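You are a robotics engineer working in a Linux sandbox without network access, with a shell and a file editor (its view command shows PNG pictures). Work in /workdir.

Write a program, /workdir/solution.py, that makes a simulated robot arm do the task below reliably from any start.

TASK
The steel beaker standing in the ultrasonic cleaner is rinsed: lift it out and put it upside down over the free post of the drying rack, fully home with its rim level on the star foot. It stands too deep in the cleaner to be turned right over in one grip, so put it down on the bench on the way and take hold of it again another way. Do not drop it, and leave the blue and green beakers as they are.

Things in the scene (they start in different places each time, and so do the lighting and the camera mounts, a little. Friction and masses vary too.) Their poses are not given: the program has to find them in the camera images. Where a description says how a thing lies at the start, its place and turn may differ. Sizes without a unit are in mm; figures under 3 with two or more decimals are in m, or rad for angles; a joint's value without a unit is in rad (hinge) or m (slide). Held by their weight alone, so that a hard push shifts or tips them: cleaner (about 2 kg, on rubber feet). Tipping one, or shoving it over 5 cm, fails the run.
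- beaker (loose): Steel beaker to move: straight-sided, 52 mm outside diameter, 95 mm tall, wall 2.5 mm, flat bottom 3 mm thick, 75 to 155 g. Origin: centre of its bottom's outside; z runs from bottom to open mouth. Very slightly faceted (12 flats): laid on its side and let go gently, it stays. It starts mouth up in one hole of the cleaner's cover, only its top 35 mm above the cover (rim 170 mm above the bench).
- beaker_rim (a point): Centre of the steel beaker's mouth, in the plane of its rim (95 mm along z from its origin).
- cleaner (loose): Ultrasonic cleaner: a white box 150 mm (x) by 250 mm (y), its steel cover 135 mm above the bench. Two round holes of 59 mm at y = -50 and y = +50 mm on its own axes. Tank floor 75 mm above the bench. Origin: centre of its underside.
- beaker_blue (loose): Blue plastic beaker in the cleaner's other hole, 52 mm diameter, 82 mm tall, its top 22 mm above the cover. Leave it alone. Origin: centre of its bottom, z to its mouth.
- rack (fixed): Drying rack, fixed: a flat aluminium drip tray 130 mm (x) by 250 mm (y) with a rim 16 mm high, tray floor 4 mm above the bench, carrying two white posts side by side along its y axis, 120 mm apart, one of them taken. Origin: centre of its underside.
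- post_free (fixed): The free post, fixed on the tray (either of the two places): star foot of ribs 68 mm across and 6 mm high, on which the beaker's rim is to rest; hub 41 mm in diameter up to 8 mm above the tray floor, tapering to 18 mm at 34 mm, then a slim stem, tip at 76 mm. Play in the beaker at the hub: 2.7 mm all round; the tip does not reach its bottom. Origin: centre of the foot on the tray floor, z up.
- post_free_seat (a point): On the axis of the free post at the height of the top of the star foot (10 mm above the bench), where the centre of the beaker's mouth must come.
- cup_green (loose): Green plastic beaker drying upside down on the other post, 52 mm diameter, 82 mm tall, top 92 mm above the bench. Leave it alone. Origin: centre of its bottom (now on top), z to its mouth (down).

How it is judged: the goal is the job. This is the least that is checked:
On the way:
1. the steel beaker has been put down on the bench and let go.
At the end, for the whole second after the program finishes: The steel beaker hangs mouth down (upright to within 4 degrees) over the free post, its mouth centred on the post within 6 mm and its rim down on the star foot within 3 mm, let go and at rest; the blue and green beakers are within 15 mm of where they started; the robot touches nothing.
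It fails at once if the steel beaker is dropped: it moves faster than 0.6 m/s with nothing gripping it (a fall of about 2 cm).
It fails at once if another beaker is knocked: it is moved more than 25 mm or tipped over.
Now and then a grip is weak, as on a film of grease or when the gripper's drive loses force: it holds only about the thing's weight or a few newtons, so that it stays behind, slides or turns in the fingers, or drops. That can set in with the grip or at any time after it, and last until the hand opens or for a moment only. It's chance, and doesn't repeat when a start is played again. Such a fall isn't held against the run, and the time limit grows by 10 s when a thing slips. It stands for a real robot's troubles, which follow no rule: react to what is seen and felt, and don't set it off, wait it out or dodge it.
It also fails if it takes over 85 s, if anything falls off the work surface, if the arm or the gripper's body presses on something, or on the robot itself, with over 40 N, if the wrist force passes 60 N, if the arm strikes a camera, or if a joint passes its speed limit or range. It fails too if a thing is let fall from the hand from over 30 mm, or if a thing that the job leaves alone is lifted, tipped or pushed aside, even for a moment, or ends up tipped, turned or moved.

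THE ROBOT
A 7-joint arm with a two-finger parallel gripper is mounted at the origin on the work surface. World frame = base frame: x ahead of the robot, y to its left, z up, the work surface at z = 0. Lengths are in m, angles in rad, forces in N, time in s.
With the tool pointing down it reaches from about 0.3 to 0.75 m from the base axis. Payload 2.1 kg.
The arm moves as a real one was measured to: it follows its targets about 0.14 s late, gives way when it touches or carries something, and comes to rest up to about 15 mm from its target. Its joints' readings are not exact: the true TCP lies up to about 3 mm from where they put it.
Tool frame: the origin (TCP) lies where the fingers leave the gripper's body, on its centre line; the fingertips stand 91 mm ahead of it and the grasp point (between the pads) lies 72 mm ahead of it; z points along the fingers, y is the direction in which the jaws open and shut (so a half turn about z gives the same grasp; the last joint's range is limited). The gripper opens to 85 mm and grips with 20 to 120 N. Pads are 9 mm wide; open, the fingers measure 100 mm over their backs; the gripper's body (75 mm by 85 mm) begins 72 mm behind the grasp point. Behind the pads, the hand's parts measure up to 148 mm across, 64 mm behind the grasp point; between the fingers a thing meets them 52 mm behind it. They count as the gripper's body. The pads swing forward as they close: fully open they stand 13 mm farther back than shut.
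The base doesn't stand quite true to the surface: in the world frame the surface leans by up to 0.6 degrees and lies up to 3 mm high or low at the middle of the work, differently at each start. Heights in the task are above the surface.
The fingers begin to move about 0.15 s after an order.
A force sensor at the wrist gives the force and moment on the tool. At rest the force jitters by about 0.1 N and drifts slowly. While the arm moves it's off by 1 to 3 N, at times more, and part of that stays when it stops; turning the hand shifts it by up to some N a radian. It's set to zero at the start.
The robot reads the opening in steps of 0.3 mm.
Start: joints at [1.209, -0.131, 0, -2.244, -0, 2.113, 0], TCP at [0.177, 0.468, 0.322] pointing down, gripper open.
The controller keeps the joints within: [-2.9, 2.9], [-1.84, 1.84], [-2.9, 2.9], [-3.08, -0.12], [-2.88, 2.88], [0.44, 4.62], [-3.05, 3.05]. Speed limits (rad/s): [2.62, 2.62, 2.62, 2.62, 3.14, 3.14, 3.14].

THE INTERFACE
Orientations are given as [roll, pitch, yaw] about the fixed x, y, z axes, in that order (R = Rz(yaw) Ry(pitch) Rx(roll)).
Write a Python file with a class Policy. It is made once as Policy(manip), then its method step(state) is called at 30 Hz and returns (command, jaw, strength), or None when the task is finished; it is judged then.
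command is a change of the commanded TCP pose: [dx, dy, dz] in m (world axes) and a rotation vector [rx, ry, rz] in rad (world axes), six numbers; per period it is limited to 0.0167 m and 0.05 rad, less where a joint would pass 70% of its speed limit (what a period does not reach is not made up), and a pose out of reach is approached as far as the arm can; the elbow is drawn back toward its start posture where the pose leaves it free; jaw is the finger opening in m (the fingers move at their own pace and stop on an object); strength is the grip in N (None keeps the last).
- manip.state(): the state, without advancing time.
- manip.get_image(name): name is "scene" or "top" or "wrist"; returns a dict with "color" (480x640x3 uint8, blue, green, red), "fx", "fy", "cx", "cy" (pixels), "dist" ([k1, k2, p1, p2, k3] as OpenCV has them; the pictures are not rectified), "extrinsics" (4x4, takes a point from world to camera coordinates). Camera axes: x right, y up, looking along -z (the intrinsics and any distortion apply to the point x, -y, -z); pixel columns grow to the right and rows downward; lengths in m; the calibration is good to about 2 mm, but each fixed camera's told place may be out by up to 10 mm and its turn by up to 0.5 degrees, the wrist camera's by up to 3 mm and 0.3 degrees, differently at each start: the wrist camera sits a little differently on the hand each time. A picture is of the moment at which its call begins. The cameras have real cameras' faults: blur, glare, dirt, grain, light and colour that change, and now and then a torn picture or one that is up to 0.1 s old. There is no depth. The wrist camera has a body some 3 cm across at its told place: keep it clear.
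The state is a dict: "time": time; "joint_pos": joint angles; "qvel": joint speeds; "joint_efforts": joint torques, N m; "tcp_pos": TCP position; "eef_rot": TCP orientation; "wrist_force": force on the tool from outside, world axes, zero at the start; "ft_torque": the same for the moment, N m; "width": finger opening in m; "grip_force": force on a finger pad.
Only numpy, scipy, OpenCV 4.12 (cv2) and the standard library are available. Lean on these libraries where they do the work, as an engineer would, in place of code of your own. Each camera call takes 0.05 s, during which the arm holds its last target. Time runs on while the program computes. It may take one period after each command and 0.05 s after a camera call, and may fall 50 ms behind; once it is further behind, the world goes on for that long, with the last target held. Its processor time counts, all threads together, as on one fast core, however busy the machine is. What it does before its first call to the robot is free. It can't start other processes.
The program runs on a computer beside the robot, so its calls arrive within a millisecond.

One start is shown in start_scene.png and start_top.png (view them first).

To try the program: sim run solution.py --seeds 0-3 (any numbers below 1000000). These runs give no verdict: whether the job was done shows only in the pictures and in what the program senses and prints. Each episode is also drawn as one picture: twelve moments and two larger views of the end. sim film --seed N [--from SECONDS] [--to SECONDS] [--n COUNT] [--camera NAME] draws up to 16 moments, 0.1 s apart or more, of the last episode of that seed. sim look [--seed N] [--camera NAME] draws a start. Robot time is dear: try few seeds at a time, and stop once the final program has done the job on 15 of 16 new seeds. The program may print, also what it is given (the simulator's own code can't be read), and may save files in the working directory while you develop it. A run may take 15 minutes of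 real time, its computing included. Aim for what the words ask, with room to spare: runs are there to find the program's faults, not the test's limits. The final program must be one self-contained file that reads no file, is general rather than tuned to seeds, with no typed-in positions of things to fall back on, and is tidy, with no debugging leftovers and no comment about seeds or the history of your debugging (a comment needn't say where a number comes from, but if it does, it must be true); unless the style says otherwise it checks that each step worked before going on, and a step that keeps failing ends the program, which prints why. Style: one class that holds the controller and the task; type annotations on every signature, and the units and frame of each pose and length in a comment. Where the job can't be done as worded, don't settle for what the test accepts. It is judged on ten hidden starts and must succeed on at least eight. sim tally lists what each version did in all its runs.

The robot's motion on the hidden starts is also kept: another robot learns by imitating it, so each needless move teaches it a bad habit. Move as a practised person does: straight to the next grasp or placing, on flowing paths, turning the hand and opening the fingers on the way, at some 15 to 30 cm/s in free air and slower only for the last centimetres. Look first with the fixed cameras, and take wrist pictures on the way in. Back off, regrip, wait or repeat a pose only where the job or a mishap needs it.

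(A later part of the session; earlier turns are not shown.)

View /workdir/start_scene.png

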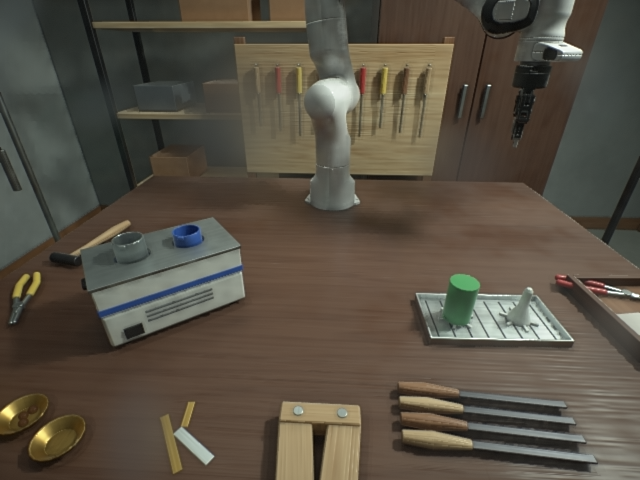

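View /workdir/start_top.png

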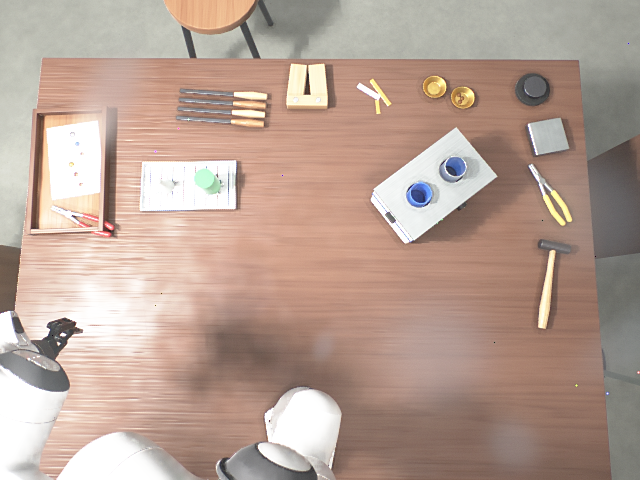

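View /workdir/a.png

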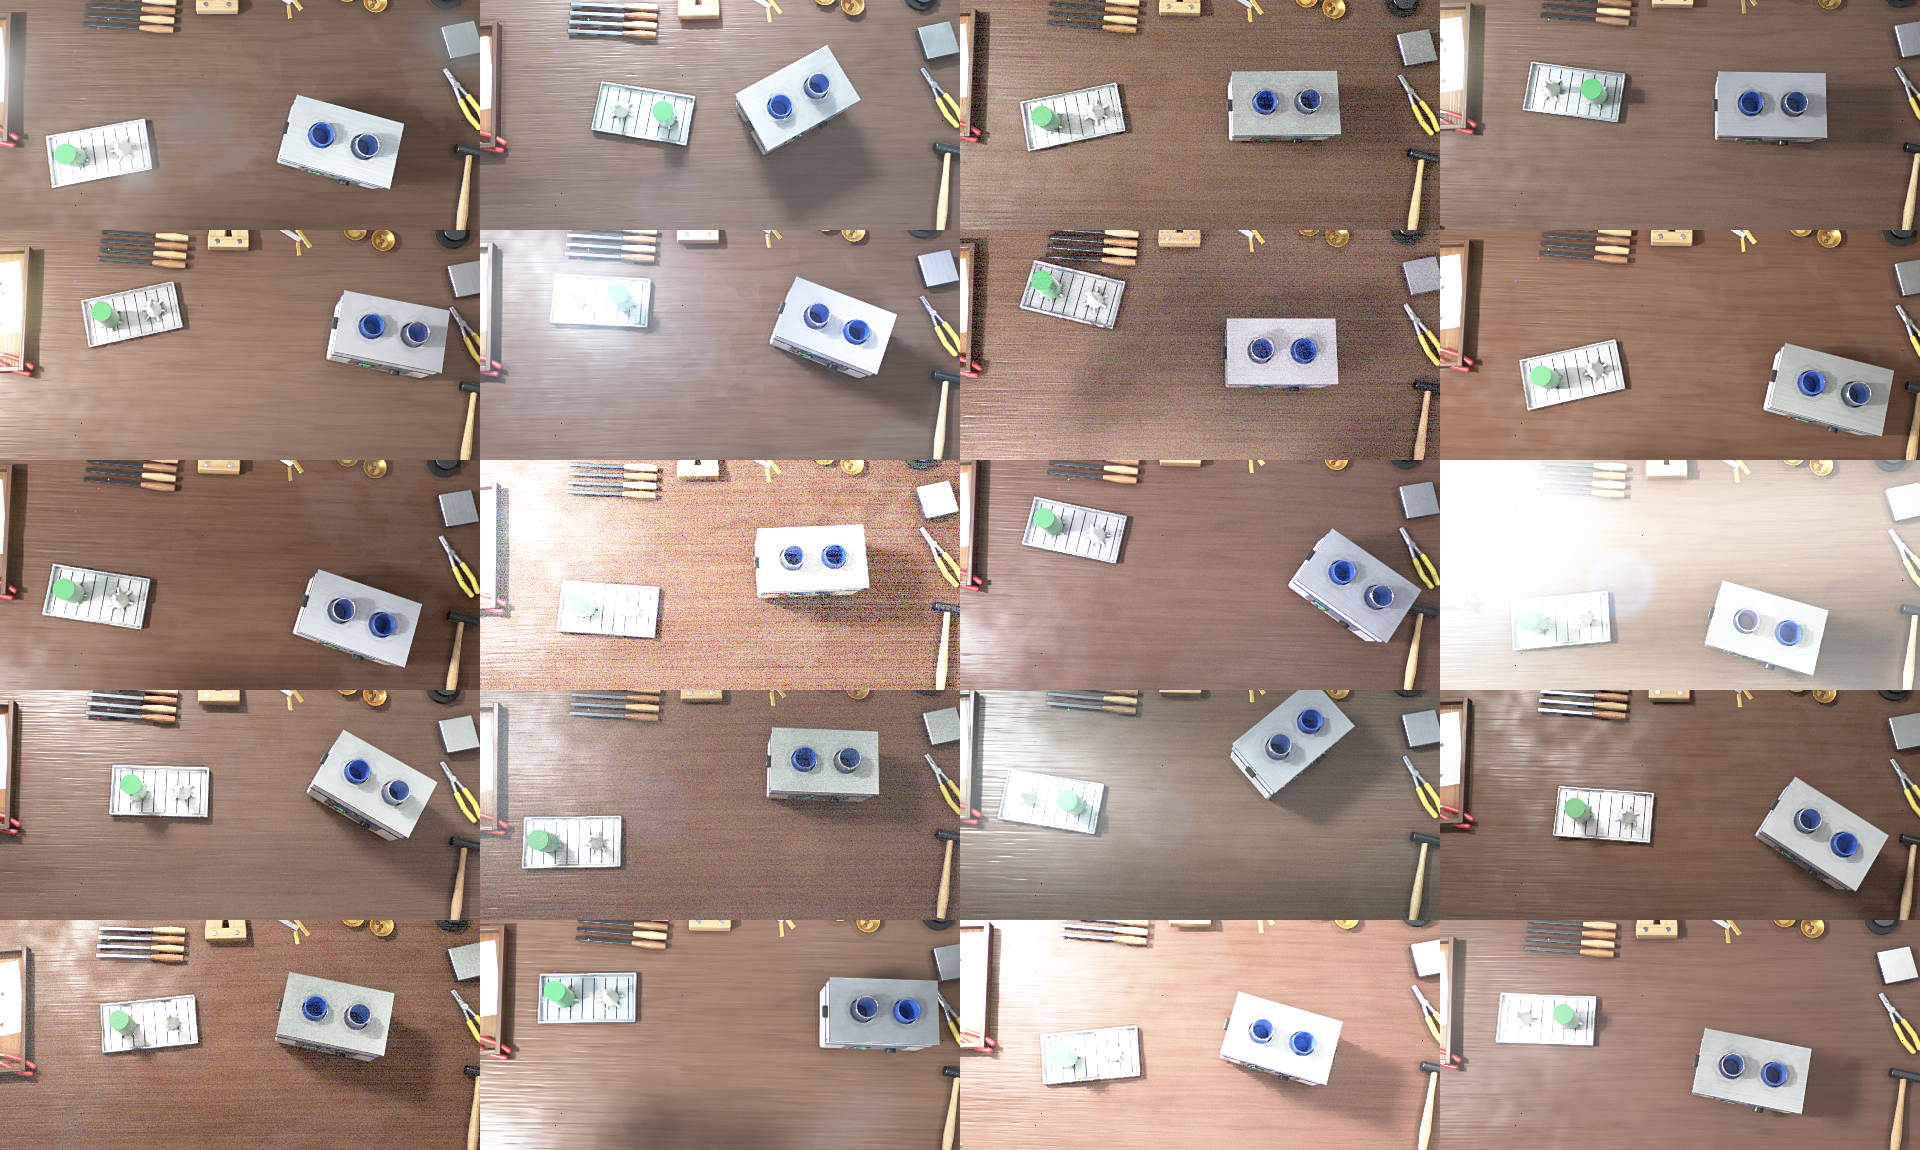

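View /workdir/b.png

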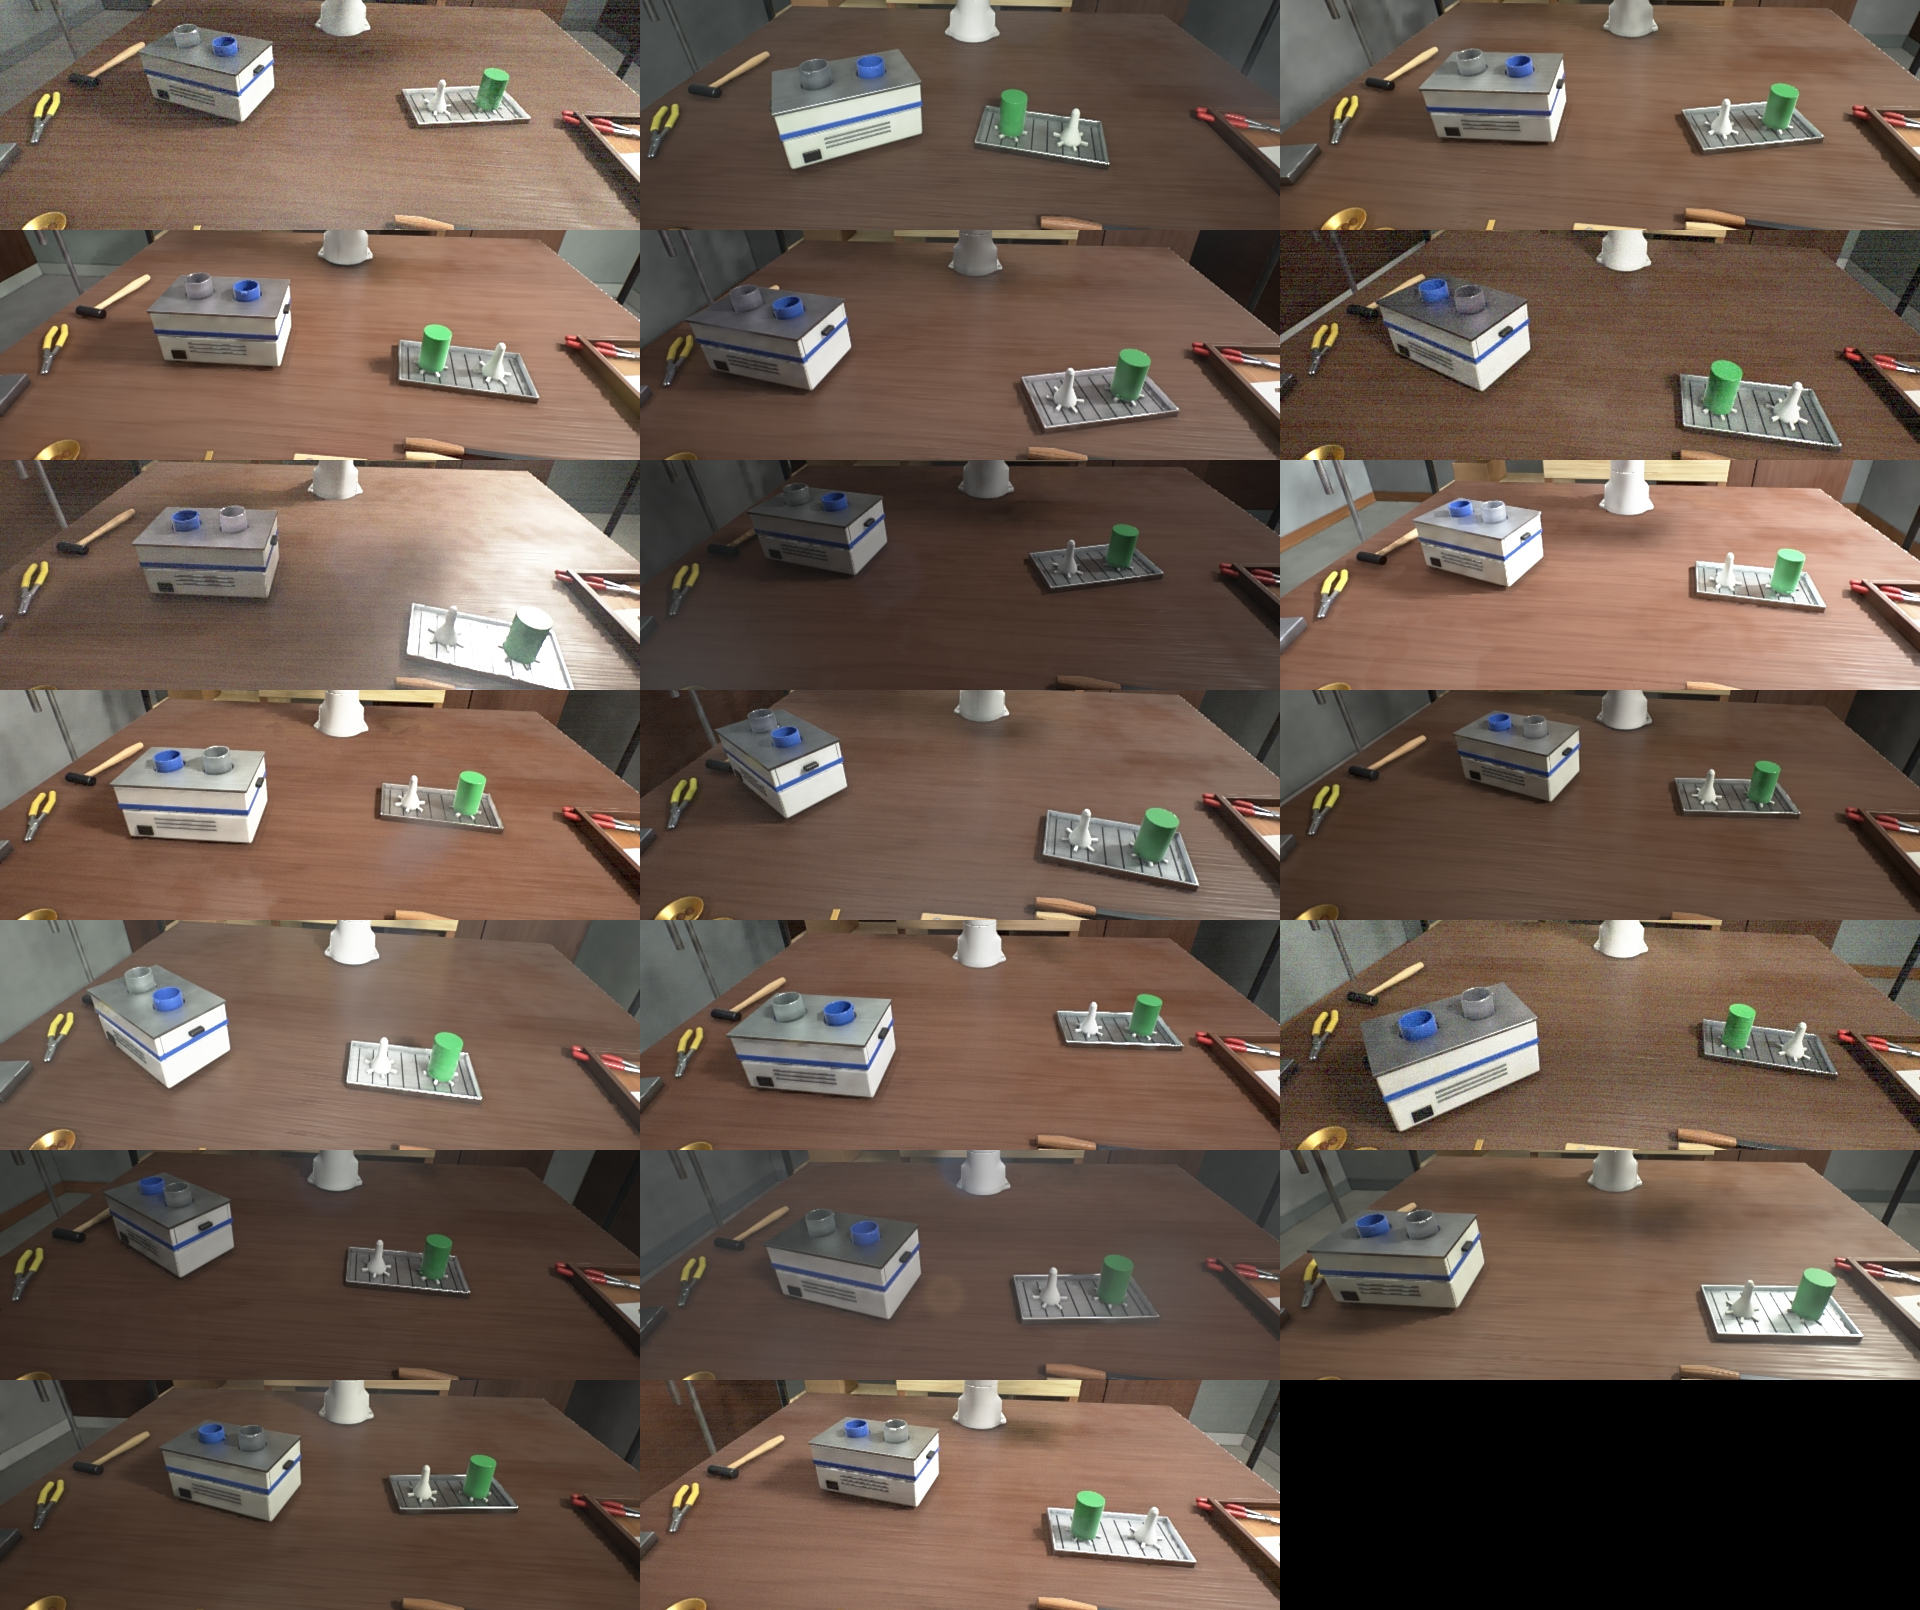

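```bash
cd /workdir; cat > kin.py <<'E'
import numpy as np
from scipy.spatial.transform import Rotation as Rot
DH=[(0,.333,0),(0,0,-np.pi/2),(0,.316,np.pi/2),(.0825,0,np.pi/2),(-.0825,.384,-np.pi/2),(0,0,np.pi/2),(.088,0,np.pi/2)]
Q0=np.array([1.209,-.131,0,-2.244,0,2.113,0])
LO=np.array([-2.9,-1.84,-2.9,-3.08,-2.88,.44,-3.05]);HI=np.array([2.9,1.84,2.9,-.12,2.88,4.62,3.05])
TL=0.107
def frames(q):
    T=np.eye(4);F=[]
    for (a,d,al),t in zip(DH,q):
        c,s,ca,sa=np.cos(t),np.sin(t),np.cos(al),np.sin(al)
        T=T@np.array([[c,-s,0,a],[s*ca,c*ca,-sa,-d*sa],[s*sa,c*sa,ca,d*ca],[0,0,0,1]]);F.append(T)
    E=np.eye(4);E[2,3]=TL;F.append(T@E);return F
TL+=frames(Q0)[-1][2,3]-0.3218
def jac(q):
    F=frames(q);p=F[-1][:3,3]
    return np.array([np.r_[np.cross(f[:3,2],p-f[:3,3]),f[:3,2]] for f in F[:7]]).T,F[-1]
def ik(q,p,R,n=30,k=.05):
    for _ in range(n):
        J,T=jac(q);e=np.r_[p-T[:3,3],Rot.from_matrix(R@T[:3,:3].T).as_rotvec()]
        Ji=J.T@np.linalg.inv(J@J.T+1e-4*np.eye(6))
        q=np.clip(q+Ji@e+k*(np.eye(7)-Ji@J)@(Q0-q),LO,HI)
    return q,np.linalg.norm(e)
def hand(yaw,tilt): return (Rot.from_euler('z',yaw)*Rot.from_euler('y',tilt)*Rot.from_euler('x',np.pi)).as_matrix()
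if __name__=='__main__':
    np.set_printoptions(precision=2,suppress=True,linewidth=150);print(TL,frames(Q0)[-1])
    for b,l,r,yw in [((.45,-.35),(.38,0),(.45,.3),(90,90,90)),((.62,-.42),(.45,0),(.66,.36),(90,90,90)),((.62,-.42),(.45,0),(.66,.36),(110,90,70)),((.66,-.2),(.42,0),(.66,.1),(90,90,90)),((.66,-.2),(.42,0),(.66,.1),(110,90,70))]:
        yw=np.radians(yw)
        W=[(.177,.468,.25,1.208,0),(*b,.152,yw[0],.785),(*b,.24,yw[0],.785),(*l,.026,yw[1],-.785),(l[0],l[1]+.05,.026,yw[1],.785),(*r,.17,yw[2],-.785),(*r,.08,yw[2],-.785)]
        q=Q0.copy();print()
        for a,c in zip(W,W[1:]):
            for s in np.linspace(0,1,30):
                w=np.array(a)*(1-s)+s*np.array(c);R=hand(*w[3:]);q,e=ik(q,w[:3]-.072*R[:,2],R,4)
            print(np.array(c),q,round(e,4),round(np.linalg.svd(jac(q)[0])[1][-1],3))
E
python3 kin.py; python3 - <<'E'
import pickle,cv2,numpy as np
d=pickle.load(open('data/start_1.pkl','rb'))
a=cv2.resize(d['scene'][0]['color'][200:350,110:490],None,fx=4,fy=4,interpolation=cv2.INTER_CUBIC)
b=cv2.resize(d['top'][0]['color'][130:280,130:510],None,fx=4,fy=4,interpolation=cv2.INTER_CUBIC)
cv2.imwrite('a.png',np.vstack([a,b]))
T=[cv2.resize(pickle.load(open(f'data/start_{s}.pkl','rb'))['wrist'][0]['color'],(400,300),interpolation=cv2.INTER_AREA) for s in range(20)]
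cv2.imwrite('b.png',np.vstack([np.hstack(T[i:i+5]) for i in range(0,20,5)]))
E
```

View /workdir/a.png

View /workdir/b.png

```text
0.20778283267878261 [[ 0.35  0.94  0.    0.18]
 [ 0.94 -0.35 -0.    0.47]
 [-0.    0.   -1.    0.32]
 [ 0.    0.    0.    1.  ]]

[ 0.45 -0.35  0.15  1.57  0.79] [ 0.36  0.17 -0.84 -2.37 -1.18  2.53 -1.03] 0.0 0.15
[ 0.45 -0.35  0.24  1.57  0.79] [ 0.39 -0.08 -0.81 -2.35 -1.15  2.29 -1.2 ] 0.0 0.151
[ 0.38  0.    0.03  1.57 -0.79] [ 0.15  0.32 -0.53 -2.5   1.05  2.06 -2.82] 0.0001 0.178
[0.38 0.05 0.03 1.57 0.79] [ 0.9   0.34 -0.38 -2.46 -0.7   2.21 -0.47] 0.0 0.21
[ 0.45  0.3   0.17  1.57 -0.79] [ 0.78  0.04 -0.44 -2.42  1.2   2.33 -2.16] 0.0001 0.18
[ 0.45  0.3   0.08  1.57 -0.79] [ 0.64  0.26 -0.28 -2.38  1.43  2.34 -2.41] 0.0001 0.205

[ 0.62 -0.42  0.15  1.57  0.79] [ 0.08  0.66 -0.61 -1.74 -0.65  2.52 -1.45] 0.0 0.151
[ 0.62 -0.42  0.24  1.57  0.79] [ 0.08  0.52 -0.59 -1.71 -0.65  2.38 -1.55] 0.0 0.149
[ 0.45  0.    0.03  1.57 -0.79] [-0.05  0.41 -0.29 -2.31  1.01  2.06 -2.7 ] 0.0 0.215
[0.45 0.05 0.03 1.57 0.79] [ 0.85  0.46 -0.41 -2.27 -0.65  2.2  -0.6 ] 0.0 0.205
[ 0.66  0.36  0.17  1.57 -0.79] [ 0.19  0.6   0.14 -1.62  0.91  2.25 -1.85] 0.0 0.158
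[ 0.66  0.36  0.08  1.57 -0.79] [ 0.12  0.76  0.25 -1.6   0.9   2.37 -1.95] 0.0 0.153

[ 0.62 -0.42  0.15  1.92  0.79] [ 0.06  0.58 -0.66 -1.92 -0.86  2.89 -1.55] 0.0 0.13
[ 0.62 -0.42  0.24  1.92  0.79] [ 0.04  0.39 -0.61 -1.91 -0.79  2.74 -1.73] 0.0 0.137
[ 0.45  0.    0.03  1.57 -0.79] [-0.06  0.41 -0.28 -2.31  1.01  2.07 -2.7 ] 0.0 0.215
[0.45 0.05 0.03 1.57 0.79] [ 0.85  0.46 -0.41 -2.27 -0.65  2.2  -0.6 ] 0.0 0.205
[ 0.66  0.36  0.17  1.22 -0.79] [ 0.28  0.48  0.13 -1.83  1.13  2.59 -1.76] 0.0001 0.166
[ 0.66  0.36  0.08  1.22 -0.79] [ 0.35  0.64  0.07 -1.78  1.33  2.62 -1.97] 0.0001 0.16

[ 0.66 -0.2   0.15  1.57  0.79] [ 0.39  0.61 -0.54 -1.74 -0.63  2.23 -1.22] 0.0 0.16
[ 0.66 -0.2   0.24  1.57  0.79] [ 0.4   0.48 -0.54 -1.7  -0.64  2.09 -1.31] 0.0 0.156
[ 0.42  0.    0.03  1.57 -0.79] [ 0.01  0.37 -0.36 -2.39  1.03  2.07 -2.75] 0.0001 0.207
[0.42 0.05 0.03 1.57 0.79] [ 0.87  0.41 -0.4  -2.35 -0.67  2.21 -0.55] 0.0 0.208
[ 0.66  0.1   0.17  1.57 -0.79] [-0.02  0.54 -0.12 -1.67  0.91  1.91 -2.14] 0.0 0.167
[ 0.66  0.1   0.08  1.57 -0.79] [-0.11  0.68  0.02 -1.67  0.9   2.04 -2.23] 0.0 0.167

[ 0.66 -0.2   0.15  1.92  0.79] [ 0.42  0.48 -0.61 -1.99 -0.89  2.57 -1.28] 0.0 0.161
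[ 0.66 -0.2   0.24  1.92  0.79] [ 0.43  0.31 -0.6  -1.97 -0.85  2.42 -1.43] 0.0 0.162
[ 0.42  0.    0.03  1.57 -0.79] [ 0.    0.37 -0.35 -2.39  1.03  2.07 -2.75] 0.0001 0.208
[0.42 0.05 0.03 1.57 0.79] [ 0.87  0.41 -0.4  -2.35 -0.67  2.21 -0.55] 0.0 0.208
[ 0.66  0.1   0.17  1.22 -0.79] [ 0.13  0.38 -0.22 -1.95  1.13  2.19 -2.05] 0.0 0.196
[ 0.66  0.1   0.08  1.22 -0.79] [ 0.09  0.55 -0.17 -1.92  1.25  2.26 -2.21] 0.0 0.195
```

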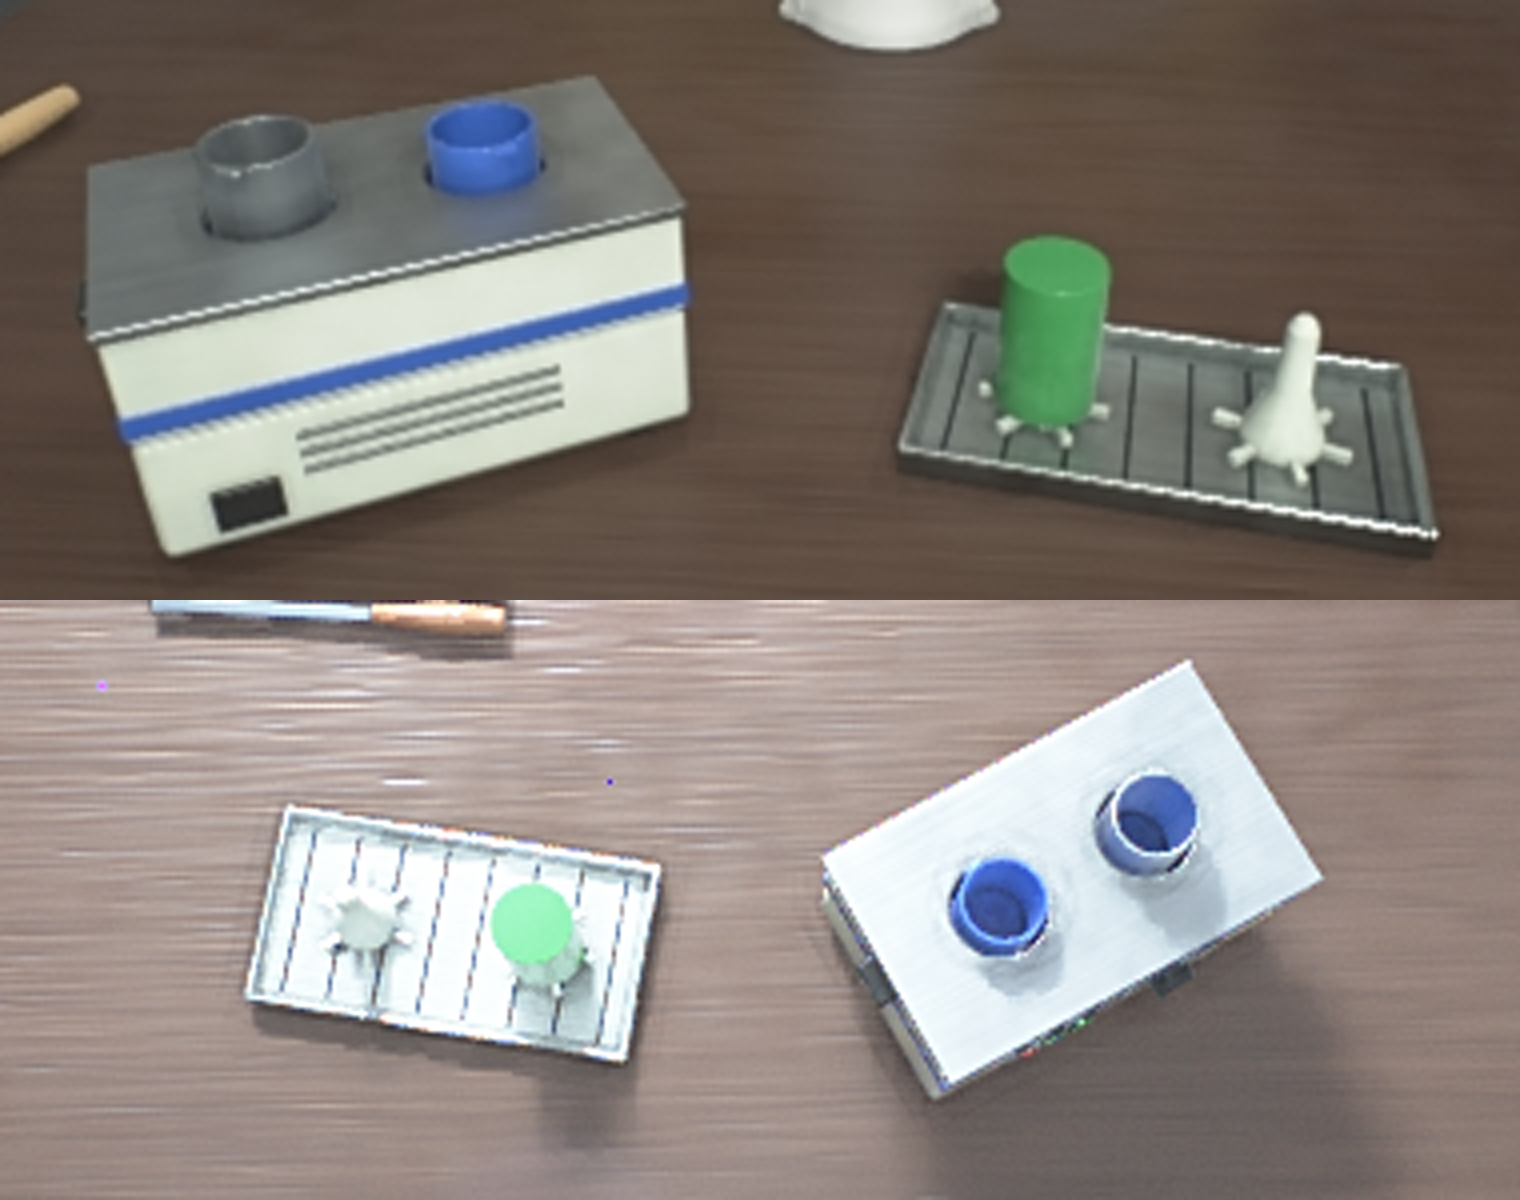

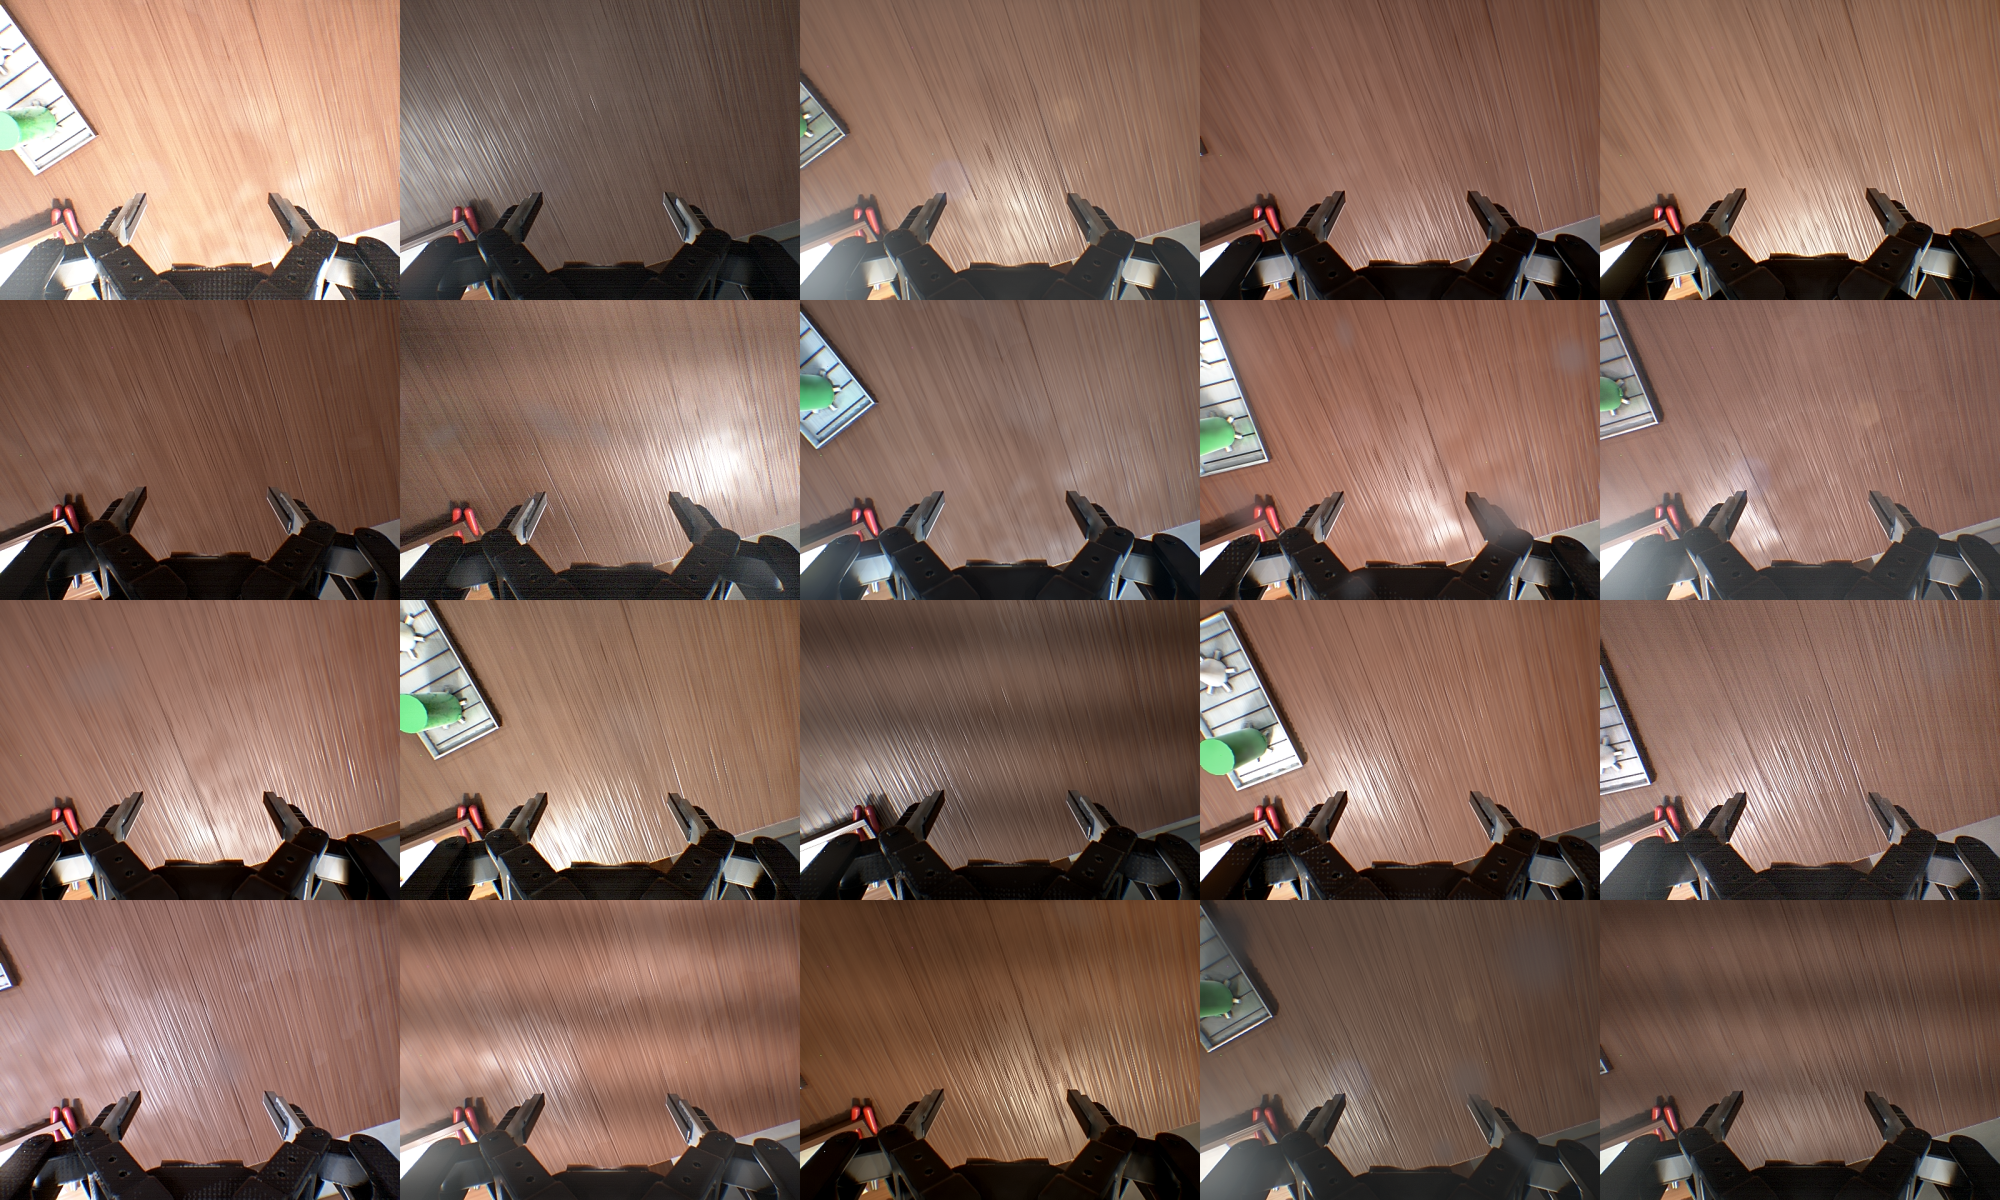

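```bash
cd /workdir; cat > vis.py <<'E'
from __future__ import annotations
from collections.abc import Callable
from types import SimpleNamespace
import cv2
import numpy as np
from scipy.spatial.transform import Rotation
cv2.setNumThreads(1)
Array=np.ndarray
R_OUT,R_IN,HEIGHT=0.026,0.0235,0.095
UP=np.array([0,0,1.])
def make_pose(p,rot=None):
    T=np.eye(4);T[:3,3]=p
    if rot is not None:T[:3,:3]=rot
    return T
def turn(v): return cv2.Rodrigues(np.asarray(v,float))[0]
def apply(T,p): return np.asarray(p)@T[:3,:3].T+T[:3,3]
def make_view(pic):
    K=np.array([[pic['fx'],0,pic['cx']],[0,pic['fy'],pic['cy']],[0,0,1.]])
    c=pic['color']
    if np.any(pic['dist']): c=cv2.undistort(c,K,np.asarray(pic['dist']))
    E=np.asarray(pic['extrinsics'],float)
    s=cv2.GaussianBlur(c.astype(np.float32),(0,0),1.0)
    return SimpleNamespace(raw=c,color=s,matrix=K@np.diag([1.,-1,-1])@E[:3],eye=np.linalg.inv(E)[:3,3],free=np.ones(c.shape[:2],np.uint8))
def project(v,P):
    P=np.asarray(P,np.float64)
    return cv2.perspectiveTransform(P.reshape(-1,1,3),v.matrix).reshape(P.shape[:-1]+(2,))
def sample(im,uv):
    return cv2.remap(im,uv.astype(np.float32),None,cv2.INTER_LINEAR)
def edge_field(v,blur):
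    gx=cv2.Sobel(v.color,-1,1,0,scale=1/8);gy=cv2.Sobel(v.color,-1,0,1,scale=1/8)
    one=np.ones((1,3),np.float32)
    xx,yy,xy=(cv2.transform(a*b,one) for a,b in((gx,gx),(gy,gy),(gx,gy)))
    e=xx+yy
    n=e+(1.5*cv2.blur(np.sqrt(e),(41,41)))**2+4
    return cv2.GaussianBlur(cv2.merge([(xx-yy)/n,2*xy/n]),(0,0),blur)
def line(a,b,n):
    a,b=np.asarray(a,float),np.asarray(b,float)
    s=(np.arange(n)[:,None]+.5)/n
    return np.hstack([a+s*(b-a),np.tile((b-a)/np.linalg.norm(b-a),(n,1))])
def ring(c,r,n,mid=0.,half=np.pi):
    a=mid+half*((np.arange(n)+.5)/n*2-1);z=np.zeros(n)
    return np.column_stack([c[0]+r*np.cos(a),c[1]+r*np.sin(a),c[2]+z,-np.sin(a),np.cos(a),z])
def flanks(eye,y,lo,hi,n):
    (r0,z0),(r1,z1)=lo,hi
    mid=np.arctan2(eye[1]-y,eye[0]);c=(r0+(r1-r0)/(z1-z0)*(eye[2]-z0))/np.hypot(eye[1]-y,eye[0])
    if abs(c)>=1:return np.zeros((0,6))
    return np.vstack([line([r0*np.cos(a),y+r0*np.sin(a),z0],[r1*np.cos(a),y+r1*np.sin(a),z1],n) for a in(mid-np.arccos(c),mid+np.arccos(c))])
def cleaner_outline(eye):
    # blue at +y
    C=np.array([[1,1],[-1,1],[-1,-1],[1,-1]])*[.075,.125];out=[]
    for a,b in zip(C,np.roll(C,-1,0)):
        n=int(np.linalg.norm(a-b)/.012)
        out.append(line([*a,.135],[*b,.135],n))
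        if (eye[:2]-(a+b)/2)@(a+b)>0 and eye[2]<np.hypot(*eye[:2])*1.5:
            out+=[line([*a,.006],[*b,.006],n),line([*a,.01],[*a,.13],5),line([*b,.01],[*b,.13],5)]
    for y,z in((.05,.157),(-.05,.17)):
        out+=[ring([0,y,z],R_OUT,16),flanks(eye,y,(R_OUT,.135),(R_OUT,z),2)]
    return np.vstack(out)
GROOVE=.028
def rack_outline(eye):
    C=np.array([[1,1],[-1,1],[-1,-1],[1,-1]])*[.065,.125];out=[]
    for a,b in zip(C,np.roll(C,-1,0)):
        out.append(line([*a,.016],[*b,.016],int(np.linalg.norm(a-b)/.012)))
    out+=[ring([0,.06,.092],R_OUT,16),flanks(eye,.06,(R_OUT,.01),(R_OUT,.092),6),flanks(eye,-.06,(.0205,.012),(.009,.038),3),flanks(eye,-.06,(.009,.038),(.007,.076),4)]
    return np.vstack(out)
def place(v,outline,pose):
    o=outline(apply(np.linalg.inv(pose),v.eye))
    P=apply(pose,o[:,:3]);uv=project(v,P)
    t=project(v,P+1e-4*o[:,3:]@pose[:3,:3].T)-uv
    t/=np.linalg.norm(t,axis=1,keepdims=True)+1e-12
    return P,uv,t[:,::-1]*[1,-1]
def search(v,field,outline,poses,shifts):
    best=(-9,None)
    for pose in poses:
        P,uv,n=place(v,outline,pose)
        w=np.column_stack([n[:,0]**2-n[:,1]**2,2*n[:,0]*n[:,1]]).astype(np.float32)
        s=sample(field,project(v,P+shifts[:,None])).reshape(len(shifts),-1)@w.ravel()/len(w)
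        i=s.argmax()
        if s[i]>best[0]:best=(float(s[i]),make_pose(shifts[i])@pose)
    return best
def grid(r,step):
    ax=[np.arange(-round(a/step),round(a/step)+1)*step for a in r]
    return np.stack(np.meshgrid(*ax,indexing='ij'),-1).reshape(-1,3)
def on_plane(v,uv,z):
    d=np.linalg.solve(v.matrix[:,:3],[*uv,1.]);return v.eye+d*(z-v.eye[2])/d[2]
def tint(v,ch):
    c=cv2.GaussianBlur(v.color,(0,0),3);b=list(cv2.split(c));m=b.pop(ch)
    return np.maximum(m-np.maximum(*b),0)/(m+20)
def draw(v,outline,pose,im,col=(0,0,255),k=1):
    P,uv,n=place(v,outline,pose)
    for p in (uv+.5)*k-.5: cv2.circle(im,tuple(np.clip(np.round(p*16),-1e6,1e6).astype(int)),16,col,-1,cv2.LINE_AA,4)
def find_holder(views,outline,ch,mark):
    """mark: centre of coloured beaker in holder frame"""
    xs,ys=np.arange(.2,.85,.005),np.arange(-.7,.7,.005)
    G=np.stack(np.meshgrid(xs,ys,[mark[2]],indexing='ij'),-1)[:,:,0]
    maps=[cv2.GaussianBlur(sample(tint(v,ch),project(v,G)),(0,0),2) for v in views]
    both=np.prod([cv2.dilate(m,np.ones((5,5)))+.03 for m in maps],0)
    spot=G[np.unravel_index(cv2.GaussianBlur(both,(0,0),2).argmax(),both.shape)]
    def poses(c,yaws): return [make_pose(c,turn(UP*a))@make_pose(-mark) for a in yaws]
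    yaws=np.radians(np.arange(0,360,4))
    co=[[search(v,v.coarse,outline,[p],grid((.025,.02,0),.005)) for p in poses(spot,yaws)] for v in views]
    tot=np.sum([[s for s,_ in c] for c in co],0);k=tot.argmax()
    far=np.abs((yaws-yaws[k]+np.pi)%(2*np.pi)-np.pi)>.35
    fits=[search(v,v.fine,outline,poses(apply(c[k][1],mark),yaws[k]+np.radians(np.arange(-4,4.1,1))),grid((.006,.006,0),.0015)) for v,c in zip(views,co)]
    return fits,tot[k],tot[far].max()
E
cat > t1.py <<'E'
from vis import *
import pickle,time
np.set_printoptions(precision=3,suppress=True,linewidth=170)
A=[];B=[]
for s in range(20):
    d=pickle.load(open(f'data/start_{s}.pkl','rb'));t=time.process_time()
    V=[make_view(d[n][0]) for n in('top','scene')]
    for v in V: v.fine=edge_field(v,.7);v.coarse=cv2.GaussianBlur(v.fine,(0,0),1.5)
    ims=[v.raw.copy() for v in V]
    for o,ch,m in((cleaner_outline,0,np.array([0,.05,.15])),(rack_outline,1,np.array([0,.06,.06]))):
        f,a,b=find_holder(V,o,ch,m)
        print(s,ch,'%.2f %.2f'%(a,b),np.array([x[0] for x in f]),f[0][1][:2,3],(f[1][1]-f[0][1])[:2,3]*1e3,np.array([np.degrees(np.arctan2(x[1][1,0],x[1][0,0])) for x in f]),round(time.process_time()-t,2))
        for v,im,x in zip(V,ims,f):draw(v,o,x[1],im)
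    A.append(ims[0][100:330,80:560]);B.append(ims[1][170:400])
cv2.imwrite('a.png',np.vstack([np.hstack(A[i:i+4]) for i in range(0,20,4)]))
B.append(B[0]*0);cv2.imwrite('b.png',np.vstack([np.hstack(B[i:i+3]) for i in range(0,21,3)]))
E
OMP_NUM_THREADS=1 python3 t1.py
```

View /workdir/b.png

```text
0 0 0.85 0.45 [0.584 0.444] [ 0.443 -0.294] [-26.5  -7. ] [-16. -16.] 0.14
0 1 0.74 0.35 [0.652 0.362] [0.437 0.301] [-28.5   0. ] [10. 10.] 0.24
1 0 0.96 0.41 [0.679 0.522] [ 0.538 -0.221] [ 19.267 -14.584] [28. 29.] 0.14
1 1 0.79 0.39 [0.592 0.538] [0.532 0.163] [ 21.03  -17.191] [170. 169.] 0.24
2 0 0.80 0.42 [0.529 0.479] [ 0.545 -0.26 ] [ 3.872 11.538] [2. 3.] 0.14
2 1 0.79 0.39 [0.589 0.518] [0.526 0.273] [-11.982   0.744] [13. 14.] 0.24
3 0 0.88 0.47 [0.615 0.454] [ 0.517 -0.248] [ 6.755 10.03 ] [ 0. -2.] 0.13
3 1 0.74 0.40 [0.604 0.545] [0.561 0.246] [5.5 5. ] [174. 174.] 0.24
4 0 0.78 0.41 [0.578 0.417] [ 0.54  -0.396] [ -7.642 -13.659] [-11. -10.] 0.14
4 1 0.82 0.46 [0.607 0.476] [0.608 0.252] [-5.482  6.744] [13. 14.] 0.24
5 0 0.82 0.35 [0.648 0.429] [ 0.54  -0.324] [ 2.694 -9.166] [157. 158.] 0.13
5 1 0.77 0.36 [0.544 0.517] [0.639 0.253] [0.455 0.564] [176. 177.] 0.24
6 0 0.86 0.39 [0.582 0.481] [ 0.498 -0.25 ] [-2.  -1.5] [-179. -179.] 0.13
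6 1 0.77 0.36 [0.476 0.573] [0.658 0.275] [4.522 3.273] [-13. -12.] 0.24
7 0 0.81 0.44 [0.59  0.473] [ 0.409 -0.382] [-9.349  3.704] [-13. -14.] 0.14
7 1 0.82 0.40 [0.62  0.454] [0.441 0.242] [-8.5 10. ] [14. 14.] 0.24
8 0 0.83 0.42 [0.59  0.519] [ 0.411 -0.35 ] [7.832 9.238] [163. 162.] 0.13
8 1 0.79 0.40 [0.614 0.504] [0.46  0.296] [18.  0.] [-8. -8.] 0.24
9 0 0.78 0.34 [0.506 0.463] [ 0.552 -0.272] [-10.872   2.977] [-179. -178.] 0.13
9 1 0.71 0.33 [0.495 0.534] [0.46  0.242] [-13.5  -1.5] [-5. -5.] 0.24
10 0 0.73 0.40 [0.498 0.463] [ 0.469 -0.434] [1.5 5. ] [-34. -34.] 0.13
10 1 0.77 0.39 [0.605 0.522] [0.614 0.273] [-1.97   8.309] [-11. -10.] 0.24
11 0 0.91 0.42 [0.652 0.509] [ 0.372 -0.233] [ 6.337 -8.748] [164. 163.] 0.14
11 1 0.75 0.35 [0.553 0.532] [0.4   0.275] [16.5 -8. ] [5. 5.] 0.24
12 0 0.85 0.43 [0.622 0.504] [ 0.557 -0.368] [ 2.248 -3.057] [-30. -31.] 0.14
12 1 0.83 0.38 [0.622 0.553] [0.56  0.157] [ 8.953 -6.473] [-1. -2.] 0.24
13 0 0.85 0.41 [0.561 0.489] [ 0.609 -0.293] [-12.871  -1.947] [-3. -4.] 0.13
13 1 0.81 0.39 [0.595 0.525] [0.433 0.343] [-9.5 -6.5] [0. 0.] 0.24
14 0 0.85 0.44 [0.564 0.559] [ 0.66  -0.269] [-4.5 -5. ] [-139. -139.] 0.13
14 1 0.75 0.39 [0.58  0.503] [0.501 0.334] [ 3.5 -6. ] [172. 172.] 0.24
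15 0 0.84 0.41 [0.656 0.393] [ 0.431 -0.367] [20. 10.] [147. 147.] 0.14
15 1 0.80 0.38 [0.59  0.536] [0.485 0.17 ] [ 6.5 -7. ] [-3. -3.] 0.24
16 0 0.75 0.40 [0.585 0.351] [ 0.557 -0.27 ] [11.655 17.218] [-14. -15.] 0.13
16 1 0.81 0.40 [0.603 0.524] [0.571 0.199] [17. 13.] [4. 4.] 0.24
17 0 0.74 0.35 [0.471 0.443] [ 0.551 -0.404] [ 17. -10.] [179. 179.] 0.13
17 1 0.75 0.43 [0.569 0.547] [0.599 0.324] [10. -7.] [2. 2.] 0.24
18 0 0.87 0.40 [0.639 0.421] [ 0.481 -0.222] [8.678 1.019] [165. 163.] 0.13
18 1 0.71 0.36 [0.504 0.533] [0.446 0.253] [ 9.54  -1.381] [6. 7.] 0.24
19 0 0.94 0.40 [0.692 0.485] [ 0.435 -0.217] [-16.5 -11.5] [169. 169.] 0.14
19 1 0.83 0.42 [0.684 0.491] [0.579 0.296] [-15.  -5.] [178. 178.] 0.24
```

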